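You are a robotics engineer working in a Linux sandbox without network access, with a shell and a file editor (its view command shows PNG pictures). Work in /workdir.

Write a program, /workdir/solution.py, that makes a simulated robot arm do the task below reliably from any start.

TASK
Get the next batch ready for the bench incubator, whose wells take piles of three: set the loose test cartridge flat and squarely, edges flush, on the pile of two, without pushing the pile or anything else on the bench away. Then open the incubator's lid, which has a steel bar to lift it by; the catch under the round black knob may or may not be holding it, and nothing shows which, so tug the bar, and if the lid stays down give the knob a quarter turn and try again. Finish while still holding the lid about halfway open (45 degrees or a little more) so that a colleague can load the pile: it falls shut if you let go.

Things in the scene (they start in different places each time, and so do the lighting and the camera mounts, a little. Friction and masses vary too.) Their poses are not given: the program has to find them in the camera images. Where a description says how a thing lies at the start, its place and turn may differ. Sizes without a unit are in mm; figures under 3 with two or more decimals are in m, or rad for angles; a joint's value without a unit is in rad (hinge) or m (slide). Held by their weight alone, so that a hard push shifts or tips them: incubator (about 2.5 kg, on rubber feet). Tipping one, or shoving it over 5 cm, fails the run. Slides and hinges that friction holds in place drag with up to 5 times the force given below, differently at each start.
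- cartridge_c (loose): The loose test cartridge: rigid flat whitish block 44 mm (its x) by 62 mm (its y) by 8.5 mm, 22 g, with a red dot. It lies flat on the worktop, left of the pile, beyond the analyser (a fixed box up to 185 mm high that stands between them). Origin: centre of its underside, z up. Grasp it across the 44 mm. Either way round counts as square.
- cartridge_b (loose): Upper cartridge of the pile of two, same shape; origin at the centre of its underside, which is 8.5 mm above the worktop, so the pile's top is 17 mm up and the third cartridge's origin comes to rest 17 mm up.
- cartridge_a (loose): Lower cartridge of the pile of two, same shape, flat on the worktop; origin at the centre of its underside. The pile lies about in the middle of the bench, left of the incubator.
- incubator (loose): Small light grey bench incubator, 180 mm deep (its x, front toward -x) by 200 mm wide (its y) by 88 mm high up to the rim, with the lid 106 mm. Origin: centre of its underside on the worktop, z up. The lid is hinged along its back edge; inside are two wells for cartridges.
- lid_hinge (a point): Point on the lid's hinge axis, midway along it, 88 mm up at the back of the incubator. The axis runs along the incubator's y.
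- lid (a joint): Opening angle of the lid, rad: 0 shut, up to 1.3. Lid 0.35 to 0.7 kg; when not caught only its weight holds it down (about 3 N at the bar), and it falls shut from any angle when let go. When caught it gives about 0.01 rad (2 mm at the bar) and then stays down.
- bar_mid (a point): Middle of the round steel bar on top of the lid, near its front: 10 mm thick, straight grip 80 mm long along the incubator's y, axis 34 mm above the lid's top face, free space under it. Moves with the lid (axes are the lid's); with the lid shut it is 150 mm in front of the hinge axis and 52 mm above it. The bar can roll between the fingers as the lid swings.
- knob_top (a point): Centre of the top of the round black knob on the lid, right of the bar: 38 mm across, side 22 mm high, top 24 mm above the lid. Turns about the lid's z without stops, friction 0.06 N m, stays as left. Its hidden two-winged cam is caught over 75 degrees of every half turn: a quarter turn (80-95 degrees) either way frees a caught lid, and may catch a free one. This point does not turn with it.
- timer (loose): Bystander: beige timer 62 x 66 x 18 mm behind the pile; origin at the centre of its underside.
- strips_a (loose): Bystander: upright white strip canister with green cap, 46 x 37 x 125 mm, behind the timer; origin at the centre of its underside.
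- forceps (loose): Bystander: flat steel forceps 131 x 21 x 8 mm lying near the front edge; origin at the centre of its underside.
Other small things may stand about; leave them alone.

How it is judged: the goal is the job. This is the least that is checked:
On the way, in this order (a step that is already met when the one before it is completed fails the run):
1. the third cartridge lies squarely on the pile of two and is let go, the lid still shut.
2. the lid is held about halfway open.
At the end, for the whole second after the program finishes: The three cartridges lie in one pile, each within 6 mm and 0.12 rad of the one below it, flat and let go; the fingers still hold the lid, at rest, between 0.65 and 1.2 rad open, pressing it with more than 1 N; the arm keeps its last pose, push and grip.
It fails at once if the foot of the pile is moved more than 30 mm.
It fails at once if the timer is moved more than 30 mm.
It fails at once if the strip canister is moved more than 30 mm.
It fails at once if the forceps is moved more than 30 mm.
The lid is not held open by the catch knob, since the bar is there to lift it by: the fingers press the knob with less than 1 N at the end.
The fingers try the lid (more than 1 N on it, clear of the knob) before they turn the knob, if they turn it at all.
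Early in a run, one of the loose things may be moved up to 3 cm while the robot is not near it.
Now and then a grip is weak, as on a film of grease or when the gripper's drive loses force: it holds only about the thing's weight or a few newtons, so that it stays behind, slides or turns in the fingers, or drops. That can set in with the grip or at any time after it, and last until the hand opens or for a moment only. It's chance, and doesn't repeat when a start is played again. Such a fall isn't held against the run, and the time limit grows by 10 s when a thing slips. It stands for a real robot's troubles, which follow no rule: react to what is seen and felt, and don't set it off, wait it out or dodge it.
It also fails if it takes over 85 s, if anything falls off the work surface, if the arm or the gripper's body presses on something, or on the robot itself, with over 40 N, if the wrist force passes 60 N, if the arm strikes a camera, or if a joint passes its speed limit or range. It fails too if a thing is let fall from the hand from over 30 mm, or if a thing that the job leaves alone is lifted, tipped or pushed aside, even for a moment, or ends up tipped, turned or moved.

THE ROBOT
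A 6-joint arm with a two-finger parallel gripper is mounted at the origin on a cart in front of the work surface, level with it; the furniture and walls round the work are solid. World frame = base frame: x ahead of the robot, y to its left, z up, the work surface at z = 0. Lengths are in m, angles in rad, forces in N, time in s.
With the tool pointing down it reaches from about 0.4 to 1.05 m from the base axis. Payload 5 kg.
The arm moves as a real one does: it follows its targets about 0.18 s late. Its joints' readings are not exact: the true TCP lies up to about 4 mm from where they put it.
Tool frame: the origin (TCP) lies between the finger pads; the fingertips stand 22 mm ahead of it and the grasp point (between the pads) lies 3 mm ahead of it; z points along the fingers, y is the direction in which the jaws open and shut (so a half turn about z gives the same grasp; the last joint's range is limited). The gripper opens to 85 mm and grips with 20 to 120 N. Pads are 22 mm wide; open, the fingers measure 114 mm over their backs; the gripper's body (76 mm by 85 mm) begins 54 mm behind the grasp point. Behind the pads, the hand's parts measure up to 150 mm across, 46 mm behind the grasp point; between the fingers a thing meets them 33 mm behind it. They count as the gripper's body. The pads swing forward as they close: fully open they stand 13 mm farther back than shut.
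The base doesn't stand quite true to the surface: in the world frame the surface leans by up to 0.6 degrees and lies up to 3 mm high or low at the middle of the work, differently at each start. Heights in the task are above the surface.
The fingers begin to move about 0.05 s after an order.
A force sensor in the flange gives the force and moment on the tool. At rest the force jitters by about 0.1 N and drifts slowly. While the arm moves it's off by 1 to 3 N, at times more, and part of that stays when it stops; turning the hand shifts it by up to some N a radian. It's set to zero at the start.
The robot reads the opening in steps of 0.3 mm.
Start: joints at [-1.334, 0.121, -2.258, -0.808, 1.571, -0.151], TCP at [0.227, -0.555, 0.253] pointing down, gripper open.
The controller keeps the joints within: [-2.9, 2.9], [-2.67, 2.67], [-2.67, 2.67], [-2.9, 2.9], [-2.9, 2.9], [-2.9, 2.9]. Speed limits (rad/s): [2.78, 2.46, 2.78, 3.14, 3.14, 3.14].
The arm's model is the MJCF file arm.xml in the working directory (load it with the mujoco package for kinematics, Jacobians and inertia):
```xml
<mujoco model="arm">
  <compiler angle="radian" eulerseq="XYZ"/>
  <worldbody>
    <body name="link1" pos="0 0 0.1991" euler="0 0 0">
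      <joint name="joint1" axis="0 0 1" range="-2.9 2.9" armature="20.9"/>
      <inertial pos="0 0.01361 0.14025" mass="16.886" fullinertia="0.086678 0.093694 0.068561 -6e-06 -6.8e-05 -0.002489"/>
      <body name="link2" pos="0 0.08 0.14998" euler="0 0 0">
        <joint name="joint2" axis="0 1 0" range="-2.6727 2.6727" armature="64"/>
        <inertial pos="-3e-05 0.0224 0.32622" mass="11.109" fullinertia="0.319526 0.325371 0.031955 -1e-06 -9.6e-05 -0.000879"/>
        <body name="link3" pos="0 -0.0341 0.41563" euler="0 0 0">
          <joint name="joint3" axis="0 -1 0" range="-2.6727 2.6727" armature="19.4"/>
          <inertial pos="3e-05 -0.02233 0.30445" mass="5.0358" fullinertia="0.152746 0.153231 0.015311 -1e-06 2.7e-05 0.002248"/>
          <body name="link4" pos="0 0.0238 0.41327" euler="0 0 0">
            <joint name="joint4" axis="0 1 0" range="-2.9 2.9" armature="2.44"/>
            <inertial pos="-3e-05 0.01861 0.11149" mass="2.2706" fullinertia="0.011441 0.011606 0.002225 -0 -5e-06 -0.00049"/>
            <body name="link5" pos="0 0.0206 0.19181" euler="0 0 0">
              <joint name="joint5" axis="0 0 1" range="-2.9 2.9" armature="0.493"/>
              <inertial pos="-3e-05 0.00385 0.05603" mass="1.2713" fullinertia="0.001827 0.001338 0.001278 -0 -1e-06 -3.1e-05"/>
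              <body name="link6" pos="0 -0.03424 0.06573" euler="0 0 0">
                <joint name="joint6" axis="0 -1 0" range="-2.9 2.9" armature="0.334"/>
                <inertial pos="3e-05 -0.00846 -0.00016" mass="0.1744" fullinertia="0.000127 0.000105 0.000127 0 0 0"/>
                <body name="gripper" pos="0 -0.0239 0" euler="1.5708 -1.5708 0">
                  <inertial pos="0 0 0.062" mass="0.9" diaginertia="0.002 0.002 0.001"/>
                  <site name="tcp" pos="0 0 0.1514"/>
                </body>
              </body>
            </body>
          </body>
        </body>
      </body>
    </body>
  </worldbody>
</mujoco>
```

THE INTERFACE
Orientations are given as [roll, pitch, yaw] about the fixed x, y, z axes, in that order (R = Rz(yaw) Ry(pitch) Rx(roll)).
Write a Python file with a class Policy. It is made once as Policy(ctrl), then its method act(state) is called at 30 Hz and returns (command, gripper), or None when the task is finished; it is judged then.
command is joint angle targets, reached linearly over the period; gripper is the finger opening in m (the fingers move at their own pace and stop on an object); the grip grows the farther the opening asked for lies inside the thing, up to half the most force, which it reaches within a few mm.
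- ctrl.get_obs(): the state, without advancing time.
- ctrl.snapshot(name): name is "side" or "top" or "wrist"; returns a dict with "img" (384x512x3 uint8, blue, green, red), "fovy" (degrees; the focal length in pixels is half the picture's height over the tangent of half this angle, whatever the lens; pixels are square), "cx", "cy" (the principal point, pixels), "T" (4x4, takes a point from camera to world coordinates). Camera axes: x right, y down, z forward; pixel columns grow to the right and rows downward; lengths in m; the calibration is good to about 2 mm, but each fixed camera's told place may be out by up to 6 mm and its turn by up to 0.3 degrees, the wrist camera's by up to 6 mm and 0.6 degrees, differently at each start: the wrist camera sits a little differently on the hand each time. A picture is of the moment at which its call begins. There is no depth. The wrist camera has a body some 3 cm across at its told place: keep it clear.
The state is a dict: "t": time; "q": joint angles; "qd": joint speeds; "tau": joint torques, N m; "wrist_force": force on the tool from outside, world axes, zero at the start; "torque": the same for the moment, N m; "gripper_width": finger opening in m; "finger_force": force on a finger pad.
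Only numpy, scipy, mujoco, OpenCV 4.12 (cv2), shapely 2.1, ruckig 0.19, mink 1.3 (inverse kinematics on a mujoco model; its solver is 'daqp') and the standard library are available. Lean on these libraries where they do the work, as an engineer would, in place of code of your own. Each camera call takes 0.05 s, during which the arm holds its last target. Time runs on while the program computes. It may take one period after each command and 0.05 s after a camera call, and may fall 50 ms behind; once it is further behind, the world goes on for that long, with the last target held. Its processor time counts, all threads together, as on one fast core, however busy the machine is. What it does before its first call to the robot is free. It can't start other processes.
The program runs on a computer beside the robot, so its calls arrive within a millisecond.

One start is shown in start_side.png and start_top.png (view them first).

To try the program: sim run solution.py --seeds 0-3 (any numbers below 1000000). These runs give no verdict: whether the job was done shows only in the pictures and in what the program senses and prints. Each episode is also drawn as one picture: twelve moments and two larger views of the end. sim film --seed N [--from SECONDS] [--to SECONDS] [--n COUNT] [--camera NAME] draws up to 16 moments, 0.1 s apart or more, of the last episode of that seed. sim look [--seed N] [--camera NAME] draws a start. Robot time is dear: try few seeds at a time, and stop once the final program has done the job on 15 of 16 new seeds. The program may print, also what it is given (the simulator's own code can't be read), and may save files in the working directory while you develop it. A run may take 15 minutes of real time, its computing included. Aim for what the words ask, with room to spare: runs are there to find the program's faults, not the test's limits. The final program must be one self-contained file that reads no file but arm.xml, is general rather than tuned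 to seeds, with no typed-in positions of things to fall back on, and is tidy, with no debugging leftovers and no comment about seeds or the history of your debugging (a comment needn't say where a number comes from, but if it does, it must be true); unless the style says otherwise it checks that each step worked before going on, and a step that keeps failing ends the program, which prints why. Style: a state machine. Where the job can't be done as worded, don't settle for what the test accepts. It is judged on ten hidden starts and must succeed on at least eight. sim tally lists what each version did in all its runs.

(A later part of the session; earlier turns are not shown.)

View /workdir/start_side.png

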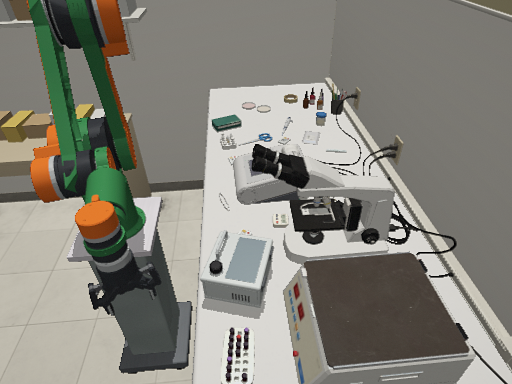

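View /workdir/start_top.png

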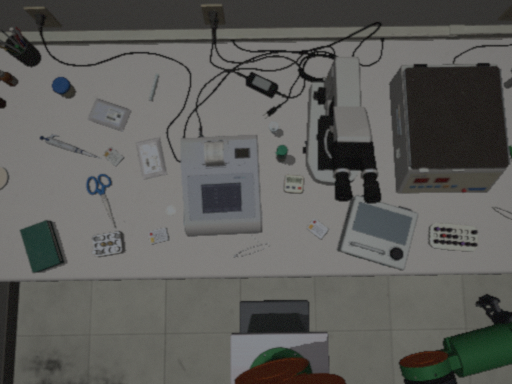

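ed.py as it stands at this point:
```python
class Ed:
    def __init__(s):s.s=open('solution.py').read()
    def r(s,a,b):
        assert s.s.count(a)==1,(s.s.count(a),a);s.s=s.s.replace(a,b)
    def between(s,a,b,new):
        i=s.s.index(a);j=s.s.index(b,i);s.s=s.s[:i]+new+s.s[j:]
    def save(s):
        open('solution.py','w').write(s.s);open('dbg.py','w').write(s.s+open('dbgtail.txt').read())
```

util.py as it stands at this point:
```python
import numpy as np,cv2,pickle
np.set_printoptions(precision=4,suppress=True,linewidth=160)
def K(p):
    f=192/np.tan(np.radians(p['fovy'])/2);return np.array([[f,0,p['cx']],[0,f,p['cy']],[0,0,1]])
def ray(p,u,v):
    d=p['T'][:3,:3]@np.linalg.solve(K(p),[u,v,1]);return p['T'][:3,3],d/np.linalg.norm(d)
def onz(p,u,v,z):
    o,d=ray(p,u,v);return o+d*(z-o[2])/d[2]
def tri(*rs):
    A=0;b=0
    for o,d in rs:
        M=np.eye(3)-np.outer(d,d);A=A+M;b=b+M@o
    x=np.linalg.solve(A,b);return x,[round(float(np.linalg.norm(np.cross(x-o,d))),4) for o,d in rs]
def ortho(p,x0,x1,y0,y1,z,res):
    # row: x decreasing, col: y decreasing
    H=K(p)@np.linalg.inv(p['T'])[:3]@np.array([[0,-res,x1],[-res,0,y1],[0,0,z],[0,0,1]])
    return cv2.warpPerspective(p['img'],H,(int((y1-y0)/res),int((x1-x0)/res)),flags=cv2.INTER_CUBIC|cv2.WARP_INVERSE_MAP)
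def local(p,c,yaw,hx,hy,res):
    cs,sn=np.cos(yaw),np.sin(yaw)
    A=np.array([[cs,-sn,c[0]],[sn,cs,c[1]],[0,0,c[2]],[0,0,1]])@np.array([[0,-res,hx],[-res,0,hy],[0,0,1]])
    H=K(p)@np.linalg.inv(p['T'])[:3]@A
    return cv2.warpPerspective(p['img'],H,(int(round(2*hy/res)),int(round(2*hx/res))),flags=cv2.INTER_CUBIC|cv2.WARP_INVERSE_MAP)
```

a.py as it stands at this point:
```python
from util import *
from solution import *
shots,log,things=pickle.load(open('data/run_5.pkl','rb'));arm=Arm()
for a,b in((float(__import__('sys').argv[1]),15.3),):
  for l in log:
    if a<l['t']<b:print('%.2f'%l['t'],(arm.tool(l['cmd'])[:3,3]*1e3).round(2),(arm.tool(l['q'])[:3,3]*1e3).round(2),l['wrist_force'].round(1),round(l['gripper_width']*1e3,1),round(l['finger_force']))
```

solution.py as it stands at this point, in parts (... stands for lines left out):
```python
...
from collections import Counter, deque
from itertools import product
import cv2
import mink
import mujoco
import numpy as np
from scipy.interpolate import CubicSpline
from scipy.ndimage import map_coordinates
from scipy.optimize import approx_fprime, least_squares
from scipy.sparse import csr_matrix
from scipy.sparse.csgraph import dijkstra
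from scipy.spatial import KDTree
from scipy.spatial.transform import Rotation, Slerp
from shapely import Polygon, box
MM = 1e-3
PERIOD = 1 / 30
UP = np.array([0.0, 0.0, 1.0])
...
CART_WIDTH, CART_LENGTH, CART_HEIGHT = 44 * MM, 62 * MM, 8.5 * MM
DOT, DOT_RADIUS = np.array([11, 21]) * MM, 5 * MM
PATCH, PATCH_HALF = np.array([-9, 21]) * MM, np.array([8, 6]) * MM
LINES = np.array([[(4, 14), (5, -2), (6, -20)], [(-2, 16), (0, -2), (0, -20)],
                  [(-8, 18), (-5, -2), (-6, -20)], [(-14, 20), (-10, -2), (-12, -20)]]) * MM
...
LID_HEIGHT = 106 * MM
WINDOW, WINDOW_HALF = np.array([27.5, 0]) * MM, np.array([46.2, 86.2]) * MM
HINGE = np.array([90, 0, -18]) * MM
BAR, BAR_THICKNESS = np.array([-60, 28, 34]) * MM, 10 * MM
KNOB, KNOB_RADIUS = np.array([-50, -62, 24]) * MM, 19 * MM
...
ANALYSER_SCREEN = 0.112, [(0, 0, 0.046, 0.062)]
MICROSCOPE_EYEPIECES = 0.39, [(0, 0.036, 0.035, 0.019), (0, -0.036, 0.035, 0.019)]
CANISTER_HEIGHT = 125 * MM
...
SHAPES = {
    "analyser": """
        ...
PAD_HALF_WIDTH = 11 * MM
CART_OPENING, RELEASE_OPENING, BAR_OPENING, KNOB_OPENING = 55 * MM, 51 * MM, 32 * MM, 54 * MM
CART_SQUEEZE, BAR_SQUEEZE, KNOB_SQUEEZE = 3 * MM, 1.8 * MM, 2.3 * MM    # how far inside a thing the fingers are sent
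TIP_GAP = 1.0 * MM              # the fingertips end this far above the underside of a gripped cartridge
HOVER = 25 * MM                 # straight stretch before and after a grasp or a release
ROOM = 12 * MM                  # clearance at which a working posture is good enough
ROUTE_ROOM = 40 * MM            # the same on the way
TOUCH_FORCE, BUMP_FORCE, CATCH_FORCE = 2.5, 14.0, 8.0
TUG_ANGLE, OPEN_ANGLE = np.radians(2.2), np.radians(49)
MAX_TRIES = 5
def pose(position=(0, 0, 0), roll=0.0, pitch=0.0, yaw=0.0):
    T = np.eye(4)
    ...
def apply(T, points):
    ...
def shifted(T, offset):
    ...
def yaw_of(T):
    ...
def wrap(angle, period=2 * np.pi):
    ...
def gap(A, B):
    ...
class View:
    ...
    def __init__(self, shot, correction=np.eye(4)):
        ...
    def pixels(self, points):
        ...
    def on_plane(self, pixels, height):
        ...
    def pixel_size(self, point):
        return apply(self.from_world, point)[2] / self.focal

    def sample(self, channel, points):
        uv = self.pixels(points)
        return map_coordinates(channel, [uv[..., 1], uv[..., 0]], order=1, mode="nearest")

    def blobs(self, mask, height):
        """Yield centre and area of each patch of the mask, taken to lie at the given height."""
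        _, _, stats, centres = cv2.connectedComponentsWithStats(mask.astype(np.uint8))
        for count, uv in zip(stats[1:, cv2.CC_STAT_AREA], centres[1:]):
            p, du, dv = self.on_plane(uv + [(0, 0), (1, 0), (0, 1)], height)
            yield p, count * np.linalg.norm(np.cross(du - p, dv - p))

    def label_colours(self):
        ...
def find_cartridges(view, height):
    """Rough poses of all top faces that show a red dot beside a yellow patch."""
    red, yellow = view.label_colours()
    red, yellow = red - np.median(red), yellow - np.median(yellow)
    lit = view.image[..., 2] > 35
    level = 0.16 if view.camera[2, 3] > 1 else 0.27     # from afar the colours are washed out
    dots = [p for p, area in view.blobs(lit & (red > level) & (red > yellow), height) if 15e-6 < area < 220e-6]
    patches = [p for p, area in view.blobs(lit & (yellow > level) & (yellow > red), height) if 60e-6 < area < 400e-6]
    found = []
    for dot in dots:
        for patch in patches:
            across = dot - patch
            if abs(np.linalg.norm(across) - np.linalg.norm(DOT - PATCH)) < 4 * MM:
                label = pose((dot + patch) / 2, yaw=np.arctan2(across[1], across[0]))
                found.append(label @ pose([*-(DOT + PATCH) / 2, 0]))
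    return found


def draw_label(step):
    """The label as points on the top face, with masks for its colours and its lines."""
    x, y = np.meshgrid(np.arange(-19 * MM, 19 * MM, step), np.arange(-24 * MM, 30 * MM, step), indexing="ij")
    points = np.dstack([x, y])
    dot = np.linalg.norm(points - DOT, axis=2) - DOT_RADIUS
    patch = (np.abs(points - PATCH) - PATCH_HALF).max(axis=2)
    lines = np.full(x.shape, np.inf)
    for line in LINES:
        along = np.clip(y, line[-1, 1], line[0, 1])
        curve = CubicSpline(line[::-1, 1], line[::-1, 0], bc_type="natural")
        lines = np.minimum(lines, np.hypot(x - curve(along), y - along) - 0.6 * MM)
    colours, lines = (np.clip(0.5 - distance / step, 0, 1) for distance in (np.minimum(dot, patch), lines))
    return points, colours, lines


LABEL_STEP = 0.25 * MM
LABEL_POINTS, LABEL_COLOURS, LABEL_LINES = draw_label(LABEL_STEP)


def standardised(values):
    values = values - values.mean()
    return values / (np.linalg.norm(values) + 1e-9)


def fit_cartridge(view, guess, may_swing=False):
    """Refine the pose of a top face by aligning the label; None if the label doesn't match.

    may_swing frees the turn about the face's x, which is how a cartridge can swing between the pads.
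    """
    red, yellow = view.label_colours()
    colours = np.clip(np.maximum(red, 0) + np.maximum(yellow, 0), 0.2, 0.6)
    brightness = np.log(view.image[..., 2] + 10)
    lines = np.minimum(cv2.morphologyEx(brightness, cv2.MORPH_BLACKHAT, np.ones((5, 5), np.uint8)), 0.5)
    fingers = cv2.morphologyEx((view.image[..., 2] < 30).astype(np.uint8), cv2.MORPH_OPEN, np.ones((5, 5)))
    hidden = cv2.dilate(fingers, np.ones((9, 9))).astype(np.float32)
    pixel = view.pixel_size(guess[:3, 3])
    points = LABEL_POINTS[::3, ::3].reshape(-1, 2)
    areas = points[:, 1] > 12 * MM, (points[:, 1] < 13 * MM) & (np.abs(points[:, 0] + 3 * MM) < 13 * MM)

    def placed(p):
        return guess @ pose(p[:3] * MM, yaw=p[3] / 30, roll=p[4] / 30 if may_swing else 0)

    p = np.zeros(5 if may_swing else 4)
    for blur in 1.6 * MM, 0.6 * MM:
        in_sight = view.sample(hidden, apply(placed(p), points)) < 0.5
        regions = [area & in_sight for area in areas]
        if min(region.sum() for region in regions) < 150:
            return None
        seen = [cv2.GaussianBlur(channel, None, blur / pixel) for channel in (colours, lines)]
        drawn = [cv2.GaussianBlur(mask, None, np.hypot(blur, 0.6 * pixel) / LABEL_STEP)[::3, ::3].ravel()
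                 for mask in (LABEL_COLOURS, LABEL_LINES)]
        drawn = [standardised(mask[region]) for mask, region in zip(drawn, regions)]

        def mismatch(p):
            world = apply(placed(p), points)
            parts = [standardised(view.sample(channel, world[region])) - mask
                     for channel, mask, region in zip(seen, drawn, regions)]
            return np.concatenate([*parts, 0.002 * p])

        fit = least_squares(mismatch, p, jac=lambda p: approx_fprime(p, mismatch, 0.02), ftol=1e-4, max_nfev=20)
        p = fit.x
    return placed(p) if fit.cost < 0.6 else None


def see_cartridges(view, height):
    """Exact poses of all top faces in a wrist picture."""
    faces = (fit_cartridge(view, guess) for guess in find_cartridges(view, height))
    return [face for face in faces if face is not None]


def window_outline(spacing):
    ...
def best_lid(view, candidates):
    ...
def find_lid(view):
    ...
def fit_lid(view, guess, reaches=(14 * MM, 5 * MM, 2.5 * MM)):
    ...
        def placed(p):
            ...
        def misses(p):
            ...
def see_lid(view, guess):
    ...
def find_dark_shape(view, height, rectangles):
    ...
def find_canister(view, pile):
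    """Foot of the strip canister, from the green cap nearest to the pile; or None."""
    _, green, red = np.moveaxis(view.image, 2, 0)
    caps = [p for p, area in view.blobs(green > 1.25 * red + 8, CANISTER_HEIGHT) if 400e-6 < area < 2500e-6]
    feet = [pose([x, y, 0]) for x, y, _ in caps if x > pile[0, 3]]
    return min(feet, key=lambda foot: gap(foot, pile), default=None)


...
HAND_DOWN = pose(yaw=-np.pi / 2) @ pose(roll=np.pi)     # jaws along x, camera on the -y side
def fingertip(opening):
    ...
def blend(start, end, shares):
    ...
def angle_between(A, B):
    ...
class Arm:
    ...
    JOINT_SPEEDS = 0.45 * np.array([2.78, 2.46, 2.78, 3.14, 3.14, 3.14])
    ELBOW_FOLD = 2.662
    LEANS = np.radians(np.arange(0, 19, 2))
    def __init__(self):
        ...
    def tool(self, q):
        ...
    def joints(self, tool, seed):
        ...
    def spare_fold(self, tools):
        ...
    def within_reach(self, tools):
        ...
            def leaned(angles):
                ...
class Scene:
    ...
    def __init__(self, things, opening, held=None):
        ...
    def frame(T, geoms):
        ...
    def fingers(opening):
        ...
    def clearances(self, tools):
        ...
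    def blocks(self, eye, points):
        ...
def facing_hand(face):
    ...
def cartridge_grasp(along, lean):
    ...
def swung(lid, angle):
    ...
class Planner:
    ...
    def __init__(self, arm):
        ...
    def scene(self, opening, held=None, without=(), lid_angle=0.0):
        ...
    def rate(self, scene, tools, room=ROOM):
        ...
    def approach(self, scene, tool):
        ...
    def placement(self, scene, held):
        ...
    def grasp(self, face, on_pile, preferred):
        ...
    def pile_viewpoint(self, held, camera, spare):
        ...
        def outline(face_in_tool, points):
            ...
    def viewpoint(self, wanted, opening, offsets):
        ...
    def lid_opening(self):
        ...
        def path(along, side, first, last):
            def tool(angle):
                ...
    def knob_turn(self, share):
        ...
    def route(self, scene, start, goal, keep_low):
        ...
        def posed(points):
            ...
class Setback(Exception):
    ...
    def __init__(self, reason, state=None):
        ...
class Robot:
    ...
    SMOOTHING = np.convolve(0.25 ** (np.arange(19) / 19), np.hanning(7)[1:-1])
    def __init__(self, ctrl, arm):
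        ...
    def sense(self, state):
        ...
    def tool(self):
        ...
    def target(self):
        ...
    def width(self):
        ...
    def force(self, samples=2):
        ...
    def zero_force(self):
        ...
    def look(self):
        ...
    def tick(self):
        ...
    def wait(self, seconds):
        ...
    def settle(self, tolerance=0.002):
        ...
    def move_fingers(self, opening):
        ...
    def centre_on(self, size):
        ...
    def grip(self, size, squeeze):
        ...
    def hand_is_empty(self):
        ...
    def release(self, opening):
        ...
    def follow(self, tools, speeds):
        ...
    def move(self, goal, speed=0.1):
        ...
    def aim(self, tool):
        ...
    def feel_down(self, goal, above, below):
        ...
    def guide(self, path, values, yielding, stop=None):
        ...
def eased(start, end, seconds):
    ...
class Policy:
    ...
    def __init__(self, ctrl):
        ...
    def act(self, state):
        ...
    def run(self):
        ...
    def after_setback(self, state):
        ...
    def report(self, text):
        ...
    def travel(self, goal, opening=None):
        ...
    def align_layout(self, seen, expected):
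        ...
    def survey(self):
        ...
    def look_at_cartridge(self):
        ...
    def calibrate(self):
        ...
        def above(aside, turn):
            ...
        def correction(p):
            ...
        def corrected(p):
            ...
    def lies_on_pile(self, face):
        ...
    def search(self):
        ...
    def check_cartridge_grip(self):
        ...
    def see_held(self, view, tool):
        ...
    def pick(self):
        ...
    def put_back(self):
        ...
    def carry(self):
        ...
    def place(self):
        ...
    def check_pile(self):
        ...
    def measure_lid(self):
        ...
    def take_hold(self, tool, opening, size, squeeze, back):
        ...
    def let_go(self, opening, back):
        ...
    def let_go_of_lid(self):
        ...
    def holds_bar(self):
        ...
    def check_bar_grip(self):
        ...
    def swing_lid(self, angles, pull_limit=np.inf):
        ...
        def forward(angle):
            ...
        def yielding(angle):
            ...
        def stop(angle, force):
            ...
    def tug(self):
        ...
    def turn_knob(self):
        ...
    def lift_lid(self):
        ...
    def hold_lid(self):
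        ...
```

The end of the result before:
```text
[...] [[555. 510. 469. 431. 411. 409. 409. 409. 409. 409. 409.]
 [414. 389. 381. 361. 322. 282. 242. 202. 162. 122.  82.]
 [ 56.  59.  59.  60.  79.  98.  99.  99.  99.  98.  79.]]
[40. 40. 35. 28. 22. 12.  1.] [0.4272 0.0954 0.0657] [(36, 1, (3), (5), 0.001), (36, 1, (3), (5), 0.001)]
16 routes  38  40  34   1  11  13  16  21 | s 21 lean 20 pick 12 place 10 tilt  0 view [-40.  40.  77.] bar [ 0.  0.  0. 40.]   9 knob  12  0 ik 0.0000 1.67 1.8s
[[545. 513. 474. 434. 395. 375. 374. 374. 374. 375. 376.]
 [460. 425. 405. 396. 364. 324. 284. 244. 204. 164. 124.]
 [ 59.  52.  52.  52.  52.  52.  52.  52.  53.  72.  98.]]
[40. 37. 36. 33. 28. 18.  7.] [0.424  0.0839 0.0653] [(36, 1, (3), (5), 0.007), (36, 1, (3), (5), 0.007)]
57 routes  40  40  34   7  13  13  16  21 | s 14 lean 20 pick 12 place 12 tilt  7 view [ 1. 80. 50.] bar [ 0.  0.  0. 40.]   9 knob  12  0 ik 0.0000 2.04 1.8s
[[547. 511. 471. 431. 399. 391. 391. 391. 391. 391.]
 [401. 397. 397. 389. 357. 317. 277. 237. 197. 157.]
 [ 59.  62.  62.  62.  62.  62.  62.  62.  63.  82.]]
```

```bash
cd /workdir; python3 -c "from ed import Ed;Ed().save()"; sim run dbg.py --seeds 16,51,47,15
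```

```text
seed 16: ran (30.12 s, 1.0 s of it while the program computed)
  peaks (forces smoothed over 0.04 s; joint_speed as a share of its limit): {'wrist_N': 0.93, 'joint_speed': 0.45}
  printed:
    5.2 s: calibrate: the loose cartridge is not where it was seen
    7.7 s: search: the loose cartridge is nowhere to be seen
    8.9 s: search: the loose cartridge is nowhere to be seen
    10.1 s: search: the loose cartridge is nowhere to be seen
    13.8 s: calibrate: the loose cartridge is not where it was seen
    18.7 s: calibrate: the loose cartridge is not where it was seen
    23.8 s: calibrate: the loose cartridge is not where it was seen
    28.8 s: calibrate: the loose cartridge is not where it was seen
    28.8 s: giving up, because calibrate keeps failing
    data/run_22519.pkl, survey 0.0, calibrate 0.0, search 5.2, search 7.7, search 8.9, search 10.1, calibrate 11.3, search 13.8, calibrate 16.3, search 18.7, calibrate 21.3, search 23.8, calibrate 26.3
seed 51: ran (33.99 s, 1.82 s of it while the program computed)
  peaks (forces smoothed over 0.04 s; joint_speed as a share of its limit): {'wrist_N': 32.66, 'joint_speed': 0.45}
  printed:
    11.7 s: pick: the hand bumped into something
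    17.0 s: pick: the hand bumped into something
    22.2 s: pick: the hand bumped into something
    27.4 s: pick: the hand bumped into something
    32.7 s: pick: the hand bumped into something
    32.7 s: giving up, because pick keeps failing
    data/run_43286.pkl, survey 0.0, calibrate 0.0, pick 8.2, search 11.7, pick 13.5, search 17.0, pick 18.7, search 22.2, pick 24.0, search 27.4, pick 29.2
seed 47: ran (39.1 s, 1.28 s of it while the program computed)
  peaks (forces smoothed over 0.04 s; joint_speed as a share of its limit): {'wrist_N': 12.13, 'joint_speed': 0.45}
  printed:
    touch 2.8
    pick err [ 0.7 -0.7 -2.6] 0.48 worktop -2.2 lid [ 503.1 -265.9  106. ] pile [479.5 -64.9  17. ]
    held [21.2 -0.7 23.1] [  0.  -11.8  -0.2]
    held [21.1 -0.8 23.2] [  0.  -11.8  -0.2]
    touch 3.3
    24.0 s: the cartridge lies 0.8 mm and 0.012 rad off the pile
    measure_lid err [ 0.7 -0.7 -2.6] 0.48 worktop -2.2 lid [ 492.1 -254.9  103.8] pile [481.  -66.1  22.7]
    shift [-1.1  0.6 -0. ]
    pull max 4.5 last 4.2 n 56
    pull max 6.5 last 4.6 n 120
    37.8 s: holding the lid 49 degrees open
    data/run_26933.pkl, survey 0.0, calibrate 0.0, pick 7.9, carry 15.0, place 17.9, check_pile 23.9, measure_lid 24.0, tug 26.1, lift_lid 32.4, hold_lid 37.3
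seed 15: ran (63.36 s, 1.27 s of it while the program computed)
  peaks (forces smoothed over 0.04 s; joint_speed as a share of its limit): {'wrist_N': 27.08, 'joint_speed': 0.45}
  printed:
    touch -2.9
    15.3 s: pick: the cartridge slipped out of the fingers
    touch 0.2
    pick err [0.1 5.4 2.7] 0.83 worktop 1.0 lid [ 465.9 -172.2  106. ] pile [558.1 -11.7  17. ]
    held [ 0.4  0.7 12.3] [-0.   0.   0.8]
    held [ 0.3  0.7 12.4] [-0.   0.   0.9]
    touch 0.6
    33.6 s: the cartridge lies 0.8 mm and 0.001 rad off the pile
    measure_lid err [0.1 5.4 2.7] 0.83 worktop 1.0 lid [ 468.4 -177.2  104.8] pile [562.8 -11.2  23.7]
    shift [0. 0. 0.]
    pull max 10.6 last 10.6 n 42
    40.9 s: the catch holds the lid
    shift [-0.3  0.7  0. ]
    shift [0. 0. 0.]
    pull max 4.6 last 4.4 n 56
    pull max 7.1 last 4.6 n 120
    62.1 s: holding the lid 49 degrees open
    data/run_19770.pkl, survey 0.0, calibrate 0.0, pick 7.9, search 15.3, pick 17.2, carry 24.0, place 27.4, check_pile 33.4, measure_lid 33.6, tug 35.7, turn_knob 42.5, tug 50.4, lift_lid 56.6, hold_lid 61.6
seed 15 drawn, picture: /workdir/pics/film_12_15.png
seed 16 drawn, picture: /workdir/pics/film_12_16.png
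seed 47 drawn, picture: /workdir/pics/film_12_47.png
seed 51 drawn, picture: /workdir/pics/film_12_51.png
4 run
```

```bash
cd /workdir; python3 plot.py 22519; cp m2.png m3.png; python3 plot.py 43286 0 18; python3 -c "
import cv2,numpy as np
cv2.imwrite('m3.png',np.vstack([cv2.imread('m3.png')[:768],cv2.imread('m2.png')[:768]]))"
```

View /workdir/m3.png

View /workdir/m.png

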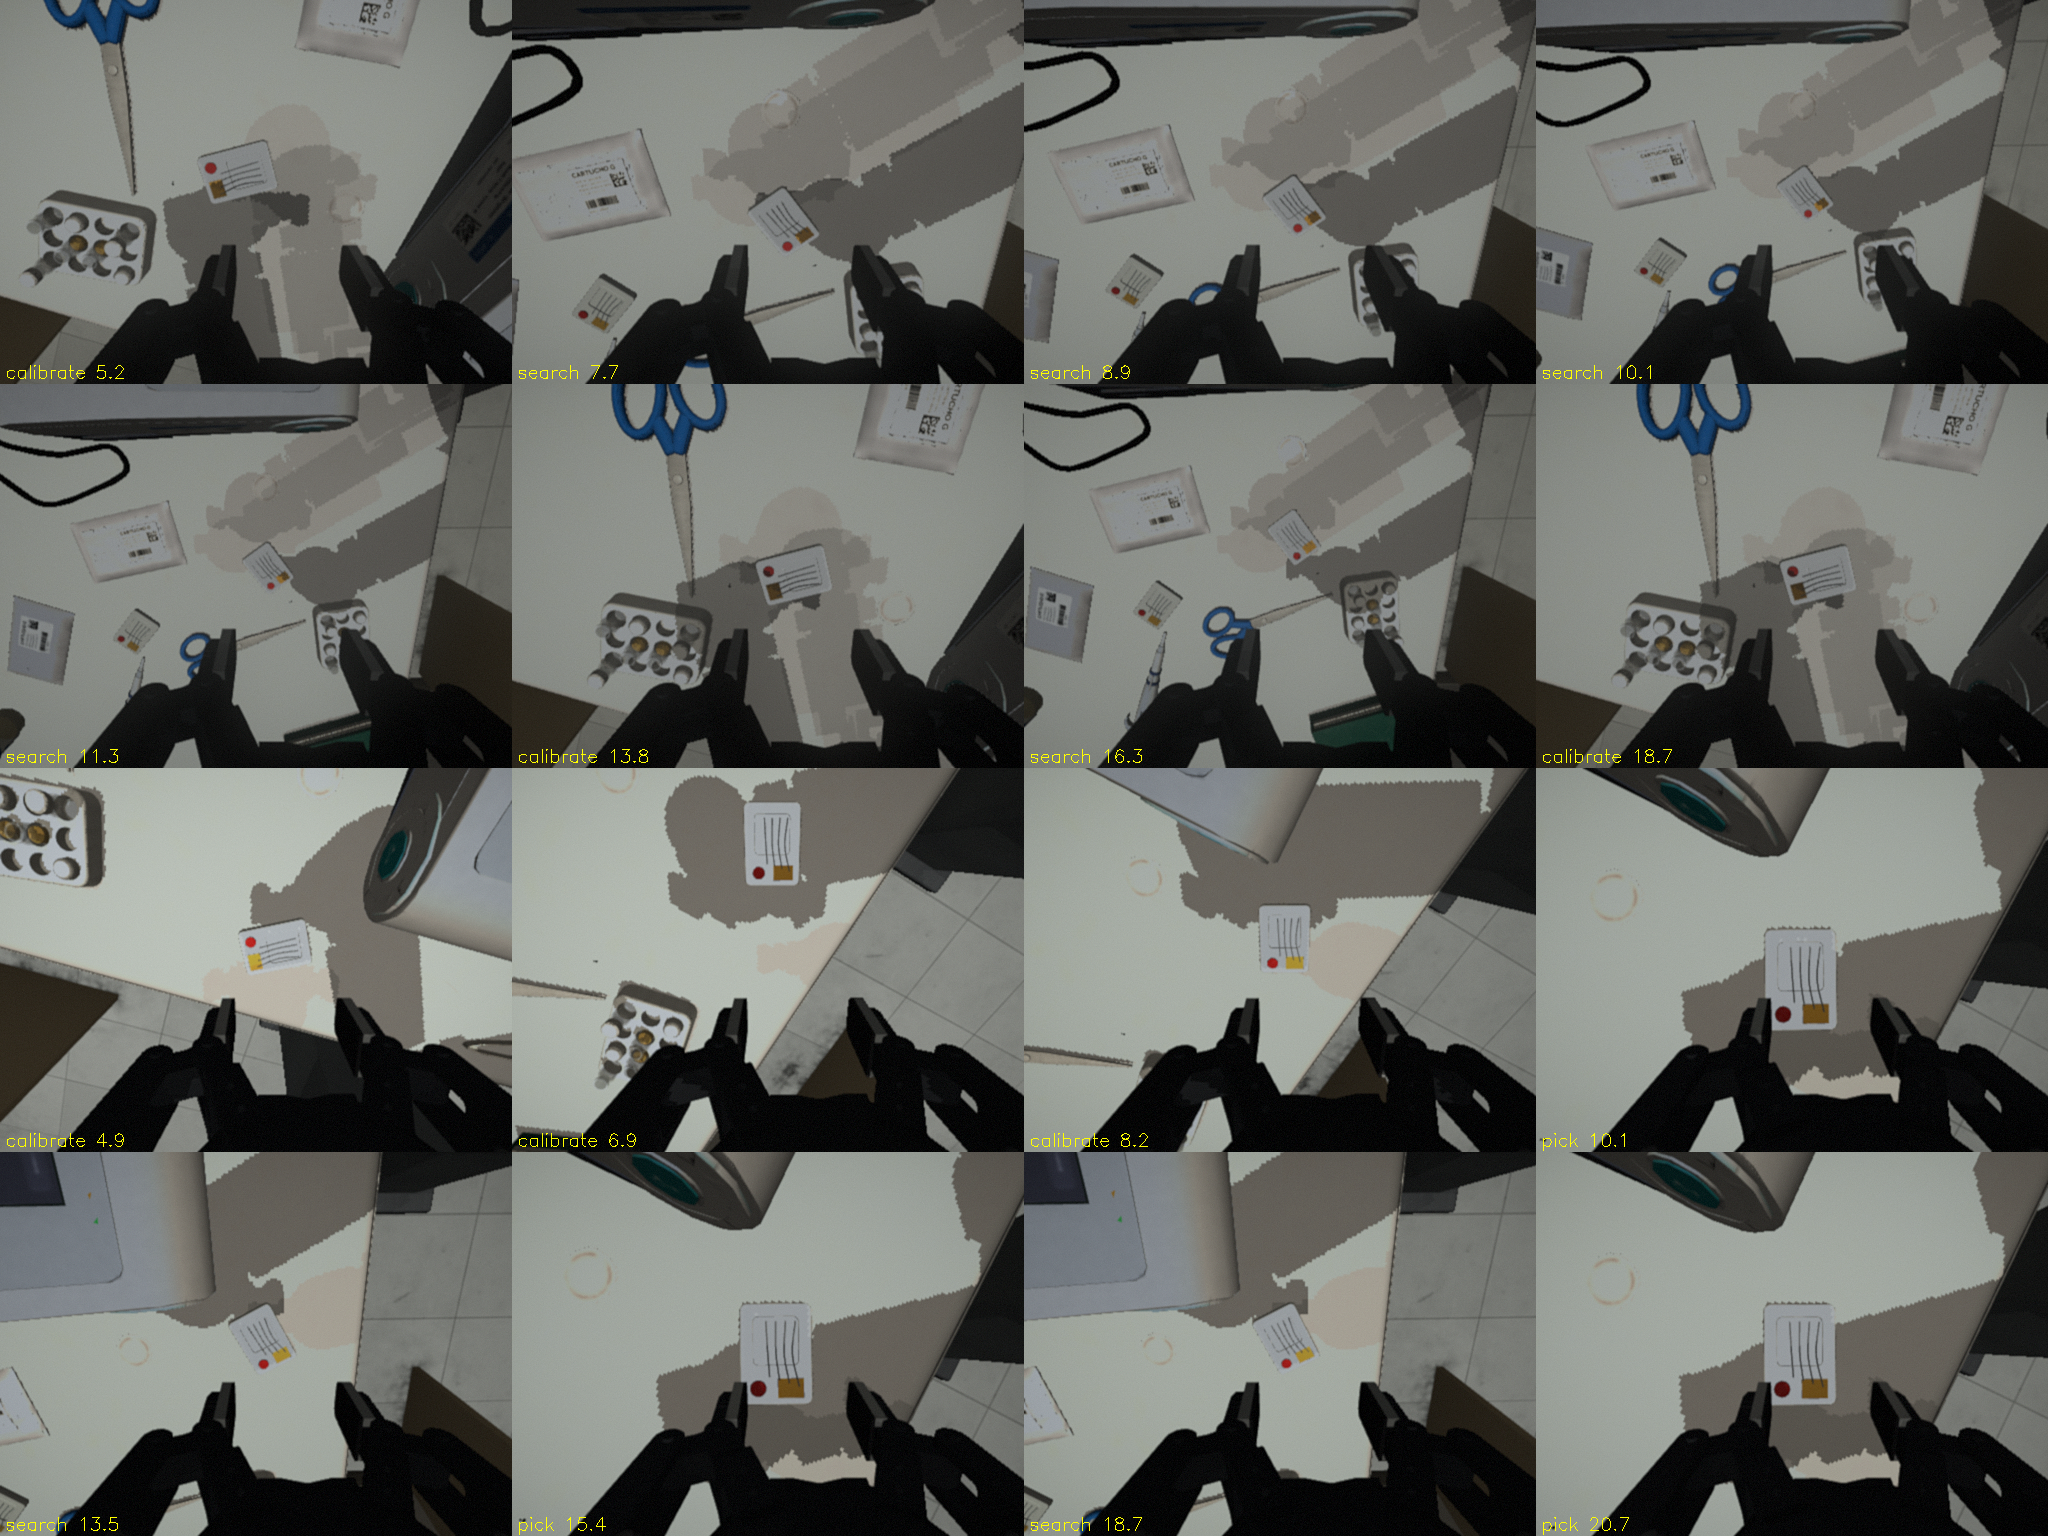

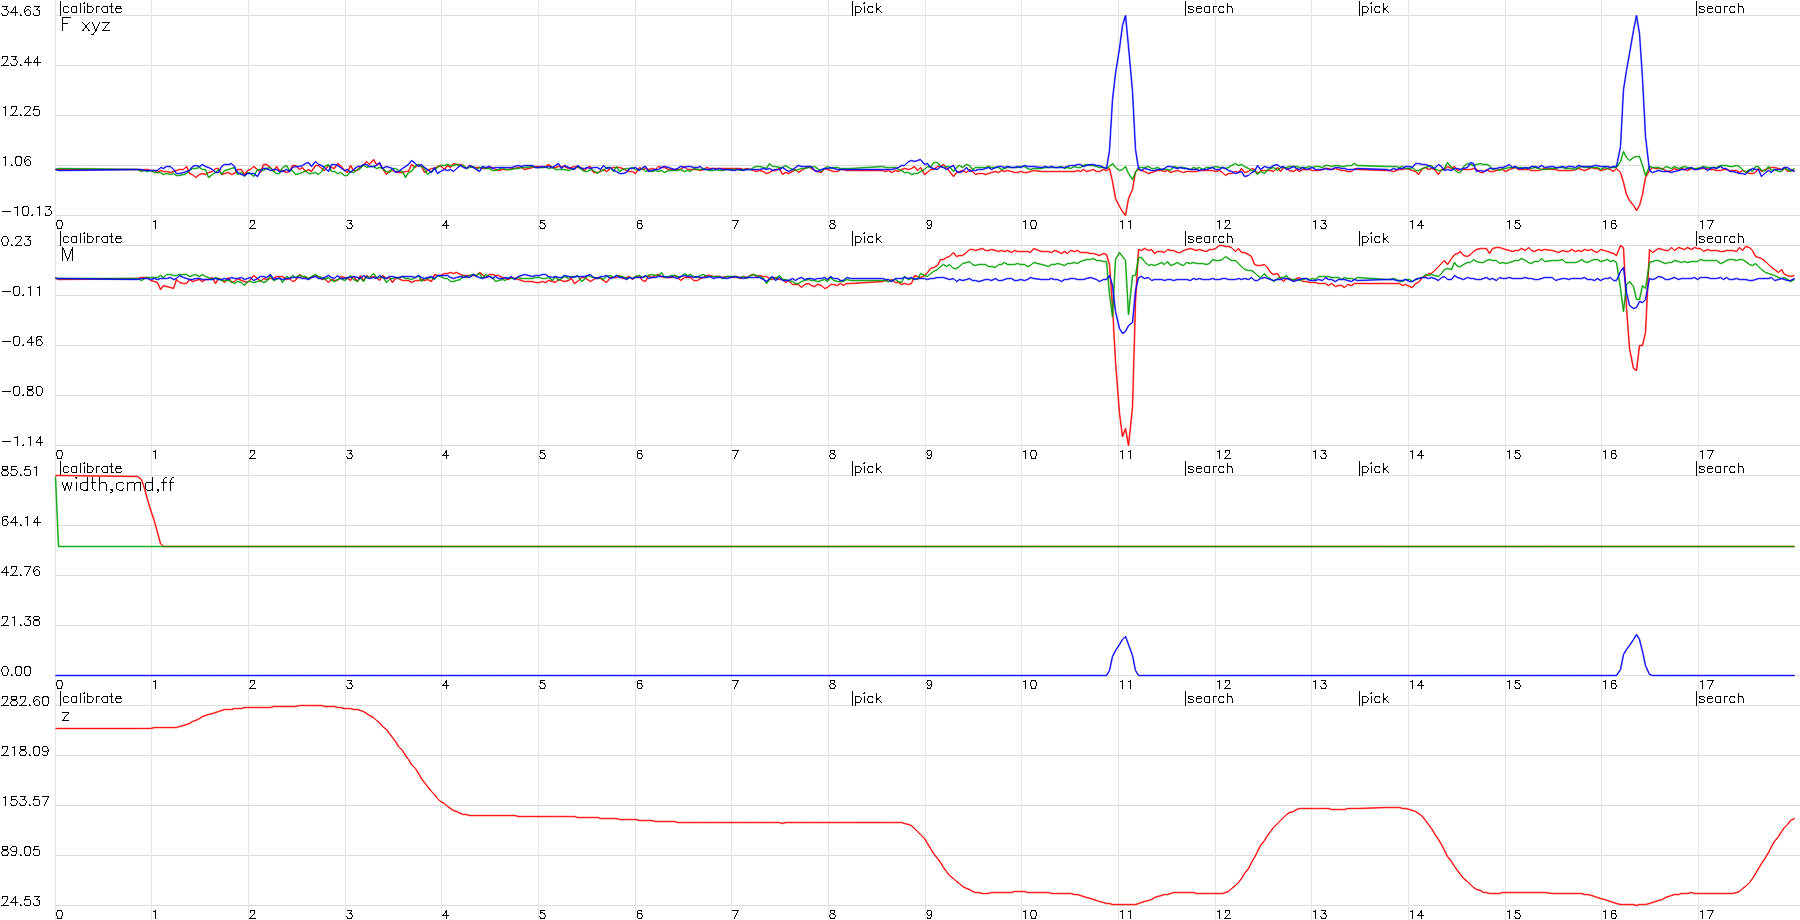

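```bash
cd /workdir; python3 - <<'E'
from ed import Ed
e=Ed()
e.r("(red > level) & (red > yellow), height)","(red > level) & (yellow < level), height)")
e.r("lit & (yellow > level) & (yellow > red), height)","lit & (yellow > level), height)")
e.r("    level = 0.16 if view.camera[2, 3] > 1 else 0.27     # from afar the colours are washed out\n","    level = 0.16 if view.camera[2, 3] > 1 else 0.2      # from afar the colours are washed out\n")
e.r('''            doubt = 8 * MM if self.pick_pose is None else 4 * MM
            touch = yield from robot.feel_down(shifted(grasp, -(TIP_GAP + swing) * UP), doubt, doubt + 2 * MM)
''','''            # Until it has been touched, the worktop is only known to lie near both the seen height and zero.
            seen = self.cartridge[2, 3] - CART_HEIGHT
            above = 4 * MM if self.pick_pose is not None else np.clip(11 * MM - seen, 4 * MM, 11 * MM)
            touch = yield from robot.feel_down(shifted(grasp, -(TIP_GAP + swing) * UP), above, 12 * MM)
''')
e.save()
E
cat > regress.py <<'E'
from util import *
from solution import *
import glob,sys
tops=pickle.load(open('data/tops.pkl','rb'));dist=pickle.load(open('data/dist.pkl','rb'))
class C:
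    def snapshot(s,n):return s.t
if not sys.argv[1:]:
  for i,t in enumerate(tops):
    c=C();c.t=t;P=Policy(c);list(P.survey());cs,lid=dist[i]
    if max(gap(P.cartridge,cs[1]),gap(P.things['pile'],cs[0]))>.004 or len(P.things)<5:print('top differs',i,P.things.keys())
for f in sys.argv[1:] or sorted(glob.glob('data/run_*')):
    shots,log,things=pickle.load(open(f,'rb'));o=[]
    for p in shots:
        if p['name']=='wrist' and p['state'] in('calibrate','search','pick','check_pile','carry'):
            v=View(p);g=find_cartridges(v,.015);fs=[x for x in see_cartridges(v,.015) if x[0,3]<.7]
            o.append('%s:%d/%d %s'%(p['state'][:3],len(fs),len(g),np.round([x[2,3]*1e3 for x in fs],1)))
    print(f,*o[:12])
E
python3 regress.py
```

```text
data/run_19770.pkl cal:1/1 [15.] cal:1/1 [19.7] cal:1/1 [10.6] pic:1/1 [12.3] sea:1/1 [10.9] pic:1/1 [12.2] pic:0/0 [] car:1/1 [16.5] che:1/1 [26.3]
data/run_22519.pkl cal:1/1 [13.6] sea:1/2 [13.6] sea:1/2 [13.] sea:1/2 [11.9] sea:1/2 [11.9] cal:0/0 [] sea:1/2 [11.9] cal:0/0 [] sea:1/2 [10.9] cal:1/1 [15.9] sea:1/2 [11.5] cal:1/1 [15.7]
data/run_26933.pkl cal:1/1 [2.8] cal:1/2 [1.2] cal:1/1 [1.9] pic:1/1 [3.6] pic:1/1 [37.4] car:1/1 [12.] che:1/1 [20.1]
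data/run_35118.pkl cal:1/1 [16.3] cal:1/1 [13.7] cal:1/1 [15.4] pic:1/1 [14.9] pic:0/0 [] car:1/1 [19.7] che:1/1 [28.9]
data/run_4.pkl cal:1/1 [7.6] cal:1/2 [6.3] pic:1/1 [6.3] pic:1/1 [41.4] car:1/1 [17.6] che:1/1 [24.9]
data/run_43286.pkl cal:1/1 [1.] cal:1/1 [1.9] cal:1/1 [-0.] pic:1/1 [0.1] sea:1/1 [-0.5] pic:1/1 [-0.1] sea:1/1 [-0.2] pic:1/1 [-0.] sea:1/1 [-1.1] pic:1/1 [0.1] sea:1/1 [-0.2] pic:1/1 [0.3]
data/run_5.pkl cal:1/1 [12.5] cal:1/1 [13.2] cal:1/1 [10.1] pic:1/1 [11.3] sea:1/1 [10.3] pic:1/1 [11.4] sea:1/1 [11.1] pic:1/1 [11.8] sea:1/1 [10.6] pic:1/1 [11.4] sea:1/1 [10.7] pic:1/1 [12.1]
data/run_50724.pkl cal:1/1 [13.8] cal:1/1 [12.9] cal:1/1 [10.5] pic:1/1 [11.9] pic:0/0 [] car:1/2 [19.3] che:1/1 [29.2] pic:1/1 [30.2] pic:0/0 [] car:1/1 [19.1] che:1/1 [29.5]
```

```bash
cd /workdir; cat > a.py <<'E'
from util import *
from solution import *
shots,log,things=pickle.load(open('data/run_22519.pkl','rb'));R=[]
for p in [p for p in shots if p['name']=='wrist'][5:8:2]:
    v=View(p);r,y=v.label_colours();r-=np.median(r);y-=np.median(y)
    lit=v.image[...,2]>35
    print([(q[:2].round(3),round(a*1e6)) for q,a in v.blobs(lit&(r>.2)&(y<.2),.012) if a>1e-5],[(q[:2].round(3),round(a*1e6)) for q,a in v.blobs(lit&(y>.2),.012) if a>3e-5])
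    R.append(np.hstack([cv2.resize(i[150:230,235:335],None,fx=6,fy=6,interpolation=0) for i in(p['img'],np.dstack([np.clip(y*500,0,255)]*3).astype(np.uint8),np.dstack([np.clip(r*500,0,255)]*3).astype(np.uint8))]))
    print(p['img'][203:212:2,258:266:2].reshape(-1,3).T)
cv2.imwrite('m.png',np.vstack(R))
E
python3 a.py
```

View /workdir/m.png

```text
[(array([0.549, 0.489]), 69)] [(array([0.53 , 0.478]), 58), (array([0.429, 0.581]), 65), (array([0.432, 0.558]), 55)]
[[35 31 31 32 31 34 28 32 35 32 32 32 30 30 32 30 32 36 32 33]
 [57 50 46 46 56 53 45 48 57 56 54 55 54 54 56 57 54 59 54 53]
 [71 60 56 56 72 69 57 57 74 71 69 70 70 71 73 70 72 74 73 66]]
[(array([0.549, 0.49 ]), 70)] [(array([0.53 , 0.478]), 60), (array([0.43 , 0.581]), 69), (array([0.433, 0.557]), 62)]
[[33 31 31 33 34 32 31 32 31 33 29 31 28 29 36 31 36 36 31 38]
 [54 47 46 47 59 52 48 47 56 56 53 54 54 54 59 55 58 59 56 56]
 [69 57 55 57 74 65 60 57 71 73 69 71 71 70 75 72 73 72 71 68]]
```

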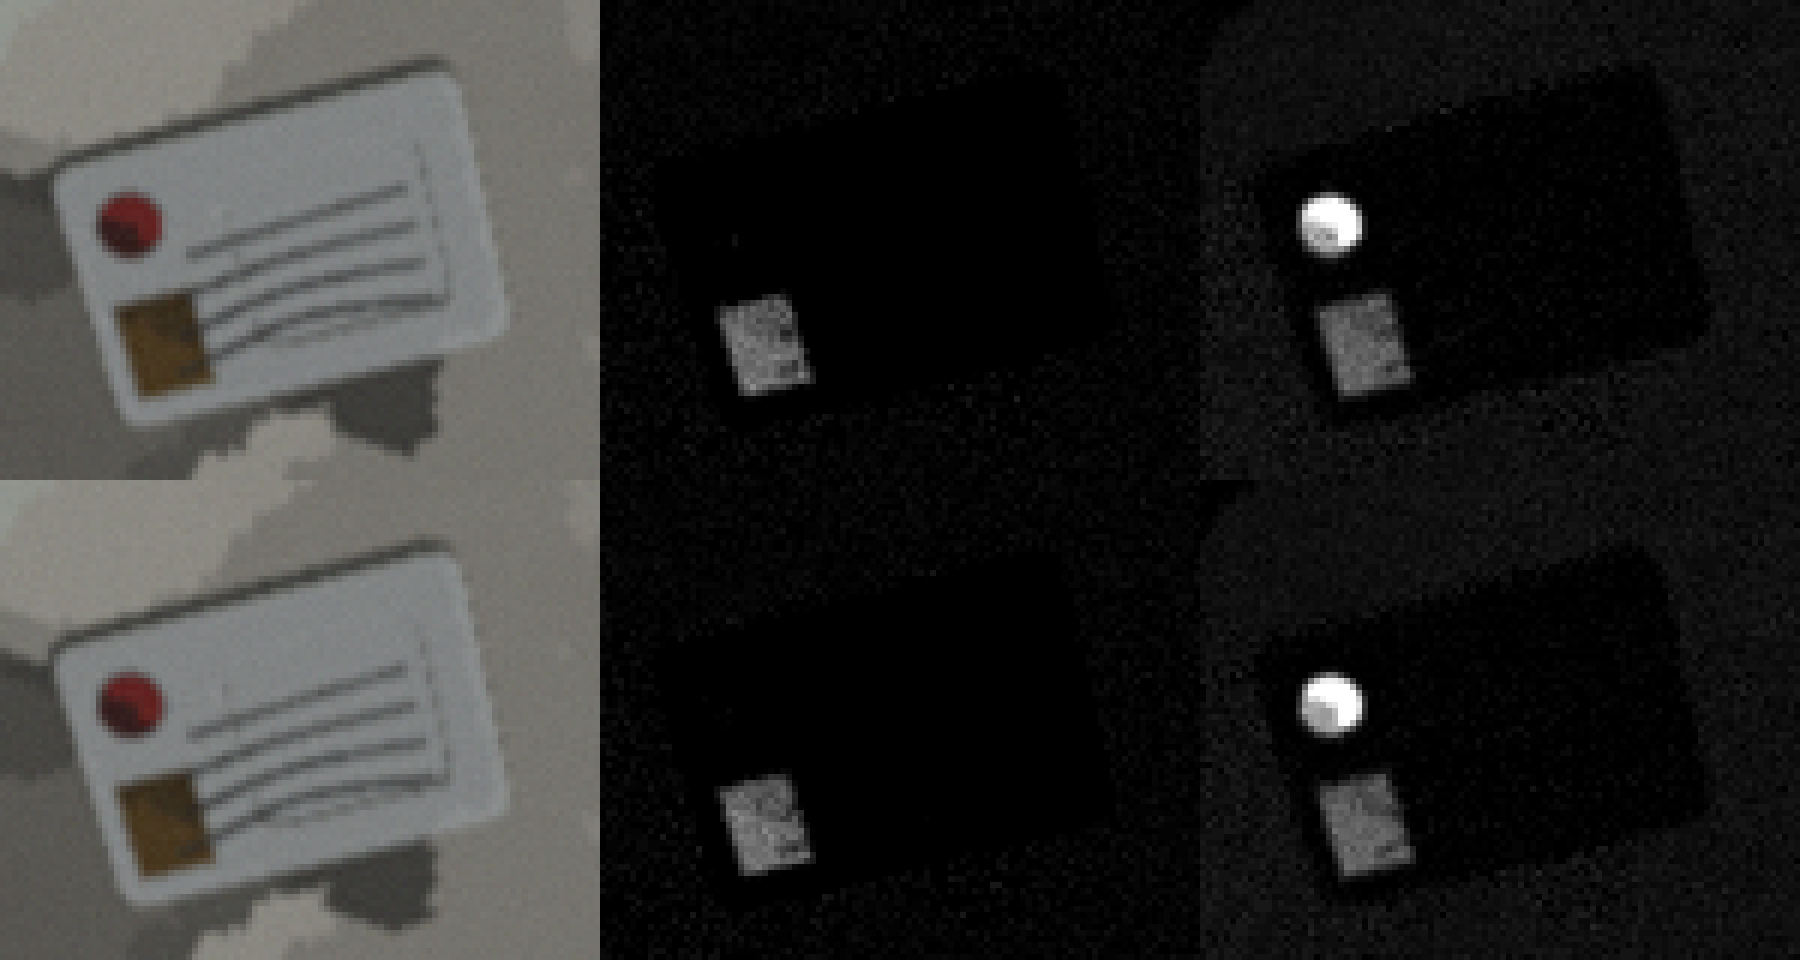

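```bash
cd /workdir; python3 - <<'E'
from ed import Ed
e=Ed()
e.between("    def blobs(self","def draw_label",'''    def blobs(self, mask, height, smallest, largest):
        """Yield centre and pixels of each patch of the mask whose area, at the given height, is within limits."""
        _, labels, stats, centres = cv2.connectedComponentsWithStats(mask.astype(np.uint8))
        p, du, dv = (self.on_plane(centres[1:] + step, height) for step in [(0, 0), (1, 0), (0, 1)])
        areas = stats[1:, cv2.CC_STAT_AREA] * np.linalg.norm(np.cross(du - p, dv - p), axis=1)
        for i in np.flatnonzero((smallest < areas) & (areas < largest)):
            yield p[i], self.image[labels == i + 1]

    def warmth(self):
        """How red or yellow each pixel is, whatever the brightness."""
        blue, _, red = np.moveaxis(self.image, 2, 0)
        return (red - blue) / (red + 20) * (red > 35)


def find_cartridges(view, height):
    """Rough poses of all top faces that show a red dot beside a yellow patch."""
    warmth = view.warmth()
    warmth -= np.median(warmth)
    found = []
    for level in 0.32, 0.24, 0.17:      # shade and distance wash the colours out
        dots, patches = [], []
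        for centre, pixels in view.blobs(warmth > level, height, 15e-6, 400e-6):
            blue, green, red = pixels.mean(axis=0)
            (dots if green - blue < 0.3 * (red - blue) else patches).append(centre)
        for dot, patch in product(dots, patches):
            across = dot - patch
            face = pose((dot + patch) / 2, yaw=np.arctan2(across[1], across[0])) @ pose([*-(DOT + PATCH) / 2, 0])
            if (abs(np.linalg.norm(across) - np.linalg.norm(DOT - PATCH)) < 3.5 * MM
                    and all(gap(face, other) > 12 * MM for other in found)):
                found.append(face)
    return found


''')
e.r("caps = [p for p, area in view.blobs(green > 1.25 * red + 8, CANISTER_HEIGHT) if 400e-6 < area < 2500e-6]","caps = [p for p, _ in view.blobs(green > 1.25 * red + 8, CANISTER_HEIGHT, 400e-6, 2500e-6)]")
e.r('''    red, yellow = view.label_colours()
    colours = np.clip(np.maximum(red, 0) + np.maximum(yellow, 0), 0.2, 0.6)
''','''    colours = np.clip(view.warmth(), 0.1, 0.45)
''')
e.save()
E
python3 regress.py
cat > a.py <<'E'
from util import *
import solution as S,glob
from solution import *
tops=pickle.load(open('data/tops.pkl','rb'))
print([[c[:2,3].round(2) for c in find_cartridges(View(t),.012) if c[0,3]>.3] for t in tops if sum(c[0,3]>.3 for c in find_cartridges(View(t),.012))>3])
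src=open('solution.py').read()
runs=[]
for f in sorted(glob.glob('data/run_*')):
    sh=[View(p) for p in pickle.load(open(f,'rb'))[0] if p['name']=='wrist' and p['t']<11 and p['state'] in('calibrate','pick','search')]
    runs.append([(v,min(find_cartridges(v,.012),key=lambda T:T[0,3])) for v in sh])
for name,subs in [('base',[]),('clip.3',[('0.1, 0.45','0.08, 0.3')]),('clip.6',[('0.1, 0.45','0.05, 0.7')]),('pix.9',[('0.6 * pixel','0.9 * pixel')]),('pix.4',[('0.6 * pixel','0.4 * pixel')]),('blur1',[('1.6 * MM, 0.6 * MM','1.6 * MM, 1.0 * MM')]),('line.25',[('np.uint8)), 0.5)','np.uint8)), 0.25)')]),('k7',[('BLACKHAT, np.ones((5, 5)','BLACKHAT, np.ones((7, 7)')]),('w.4',[('- 0.6 * MM)','- 0.4 * MM)')])]:
    s=src
    for a,b in subs:assert a in s,a;s=s.replace(a,b)
    g={};exec(s,g);Z=[np.array([g['fit_cartridge'](v,c)[2,3]*1e3 for v,c in r]) for r in runs]
    print(name,np.sqrt(np.mean(np.concatenate([(z-z.mean())**2 for z in Z]))).round(2),np.mean([z.mean() for z in Z]).round(2),[np.ptp(z).round(1).item() for z in Z])
E
python3 a.py
```

```text
data/run_19770.pkl cal:1/1 [15.1] cal:1/1 [20.] cal:1/1 [11.6] pic:1/1 [12.4] sea:1/1 [12.] pic:1/1 [12.4] pic:0/0 [] car:1/1 [17.4] che:1/1 [26.8]
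data/run_22519.pkl cal:1/1 [13.7] sea:1/2 [13.9] sea:1/2 [13.9] sea:1/2 [13.3] sea:1/2 [13.] cal:1/1 [15.6] sea:1/2 [13.5] cal:1/1 [14.5] sea:1/2 [13.3] cal:1/1 [16.2] sea:1/2 [13.4] cal:1/1 [15.7]
data/run_26933.pkl cal:1/1 [3.3] cal:1/1 [1.8] cal:1/1 [2.4] pic:1/1 [4.2] pic:1/1 [37.8] car:1/1 [12.5] che:1/1 [20.3]
data/run_35118.pkl cal:1/1 [17.3] cal:1/1 [14.2] cal:1/1 [16.8] pic:1/1 [15.1] pic:0/0 [] car:1/1 [19.9] che:1/1 [29.]
data/run_4.pkl cal:1/1 [8.2] cal:1/2 [6.6] pic:1/1 [6.7] pic:1/1 [41.5] car:1/1 [17.9] che:1/1 [24.9]
data/run_43286.pkl cal:1/1 [2.2] cal:1/1 [2.4] cal:1/1 [0.6] pic:1/1 [0.5] sea:1/1 [0.9] pic:1/1 [0.3] sea:1/1 [0.6] pic:1/1 [0.2] sea:1/1 [0.1] pic:1/1 [0.5] sea:1/1 [1.] pic:1/1 [0.6]
data/run_5.pkl cal:1/1 [14.3] cal:1/1 [13.7] cal:1/1 [11.] pic:1/1 [11.7] sea:1/1 [11.3] pic:1/1 [12.4] sea:1/1 [11.8] pic:1/1 [12.2] sea:1/1 [11.2] pic:1/1 [12.4] sea:1/1 [11.5] pic:1/1 [12.4]
data/run_50724.pkl cal:1/1 [13.4] cal:1/1 [13.5] cal:1/1 [11.5] pic:1/1 [12.2] pic:0/0 [] car:1/1 [20.4] che:1/1 [29.5] pic:1/1 [30.4] pic:0/0 [] car:1/1 [19.9] che:1/1 [29.8]
[]
base 1.49 10.15 [8.5, 0.6, 2.3, 3.1, 1.6, 1.8, 3.4, 2.1]
clip.3 1.82 10.89 [10.9, 0.6, 1.9, 3.3, 1.9, 2.5, 2.5, 2.0]
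clip.6 1.48 10.07 [8.6, 1.1, 2.4, 2.7, 1.5, 1.6, 2.9, 3.0]
pix.9 2.18 10.69 [12.1, 0.5, 2.6, 3.9, 2.9, 3.8, 5.3, 3.5]
pix.4 1.39 10.0 [8.2, 0.3, 2.2, 3.0, 1.4, 1.8, 2.7, 2.1]
blur1 2.21 10.87 [12.3, 1.1, 2.4, 3.7, 2.8, 4.0, 5.6, 3.3]
line.25 1.86 10.59 [11.6, 0.8, 2.4, 2.9, 1.4, 2.6, 3.2, 2.5]
k7 1.46 10.29 [8.2, 1.3, 2.2, 3.2, 1.4, 2.4, 2.7, 2.3]
w.4 1.38 10.38 [8.0, 0.5, 2.2, 3.1, 1.6, 1.8, 2.5, 1.7]
```

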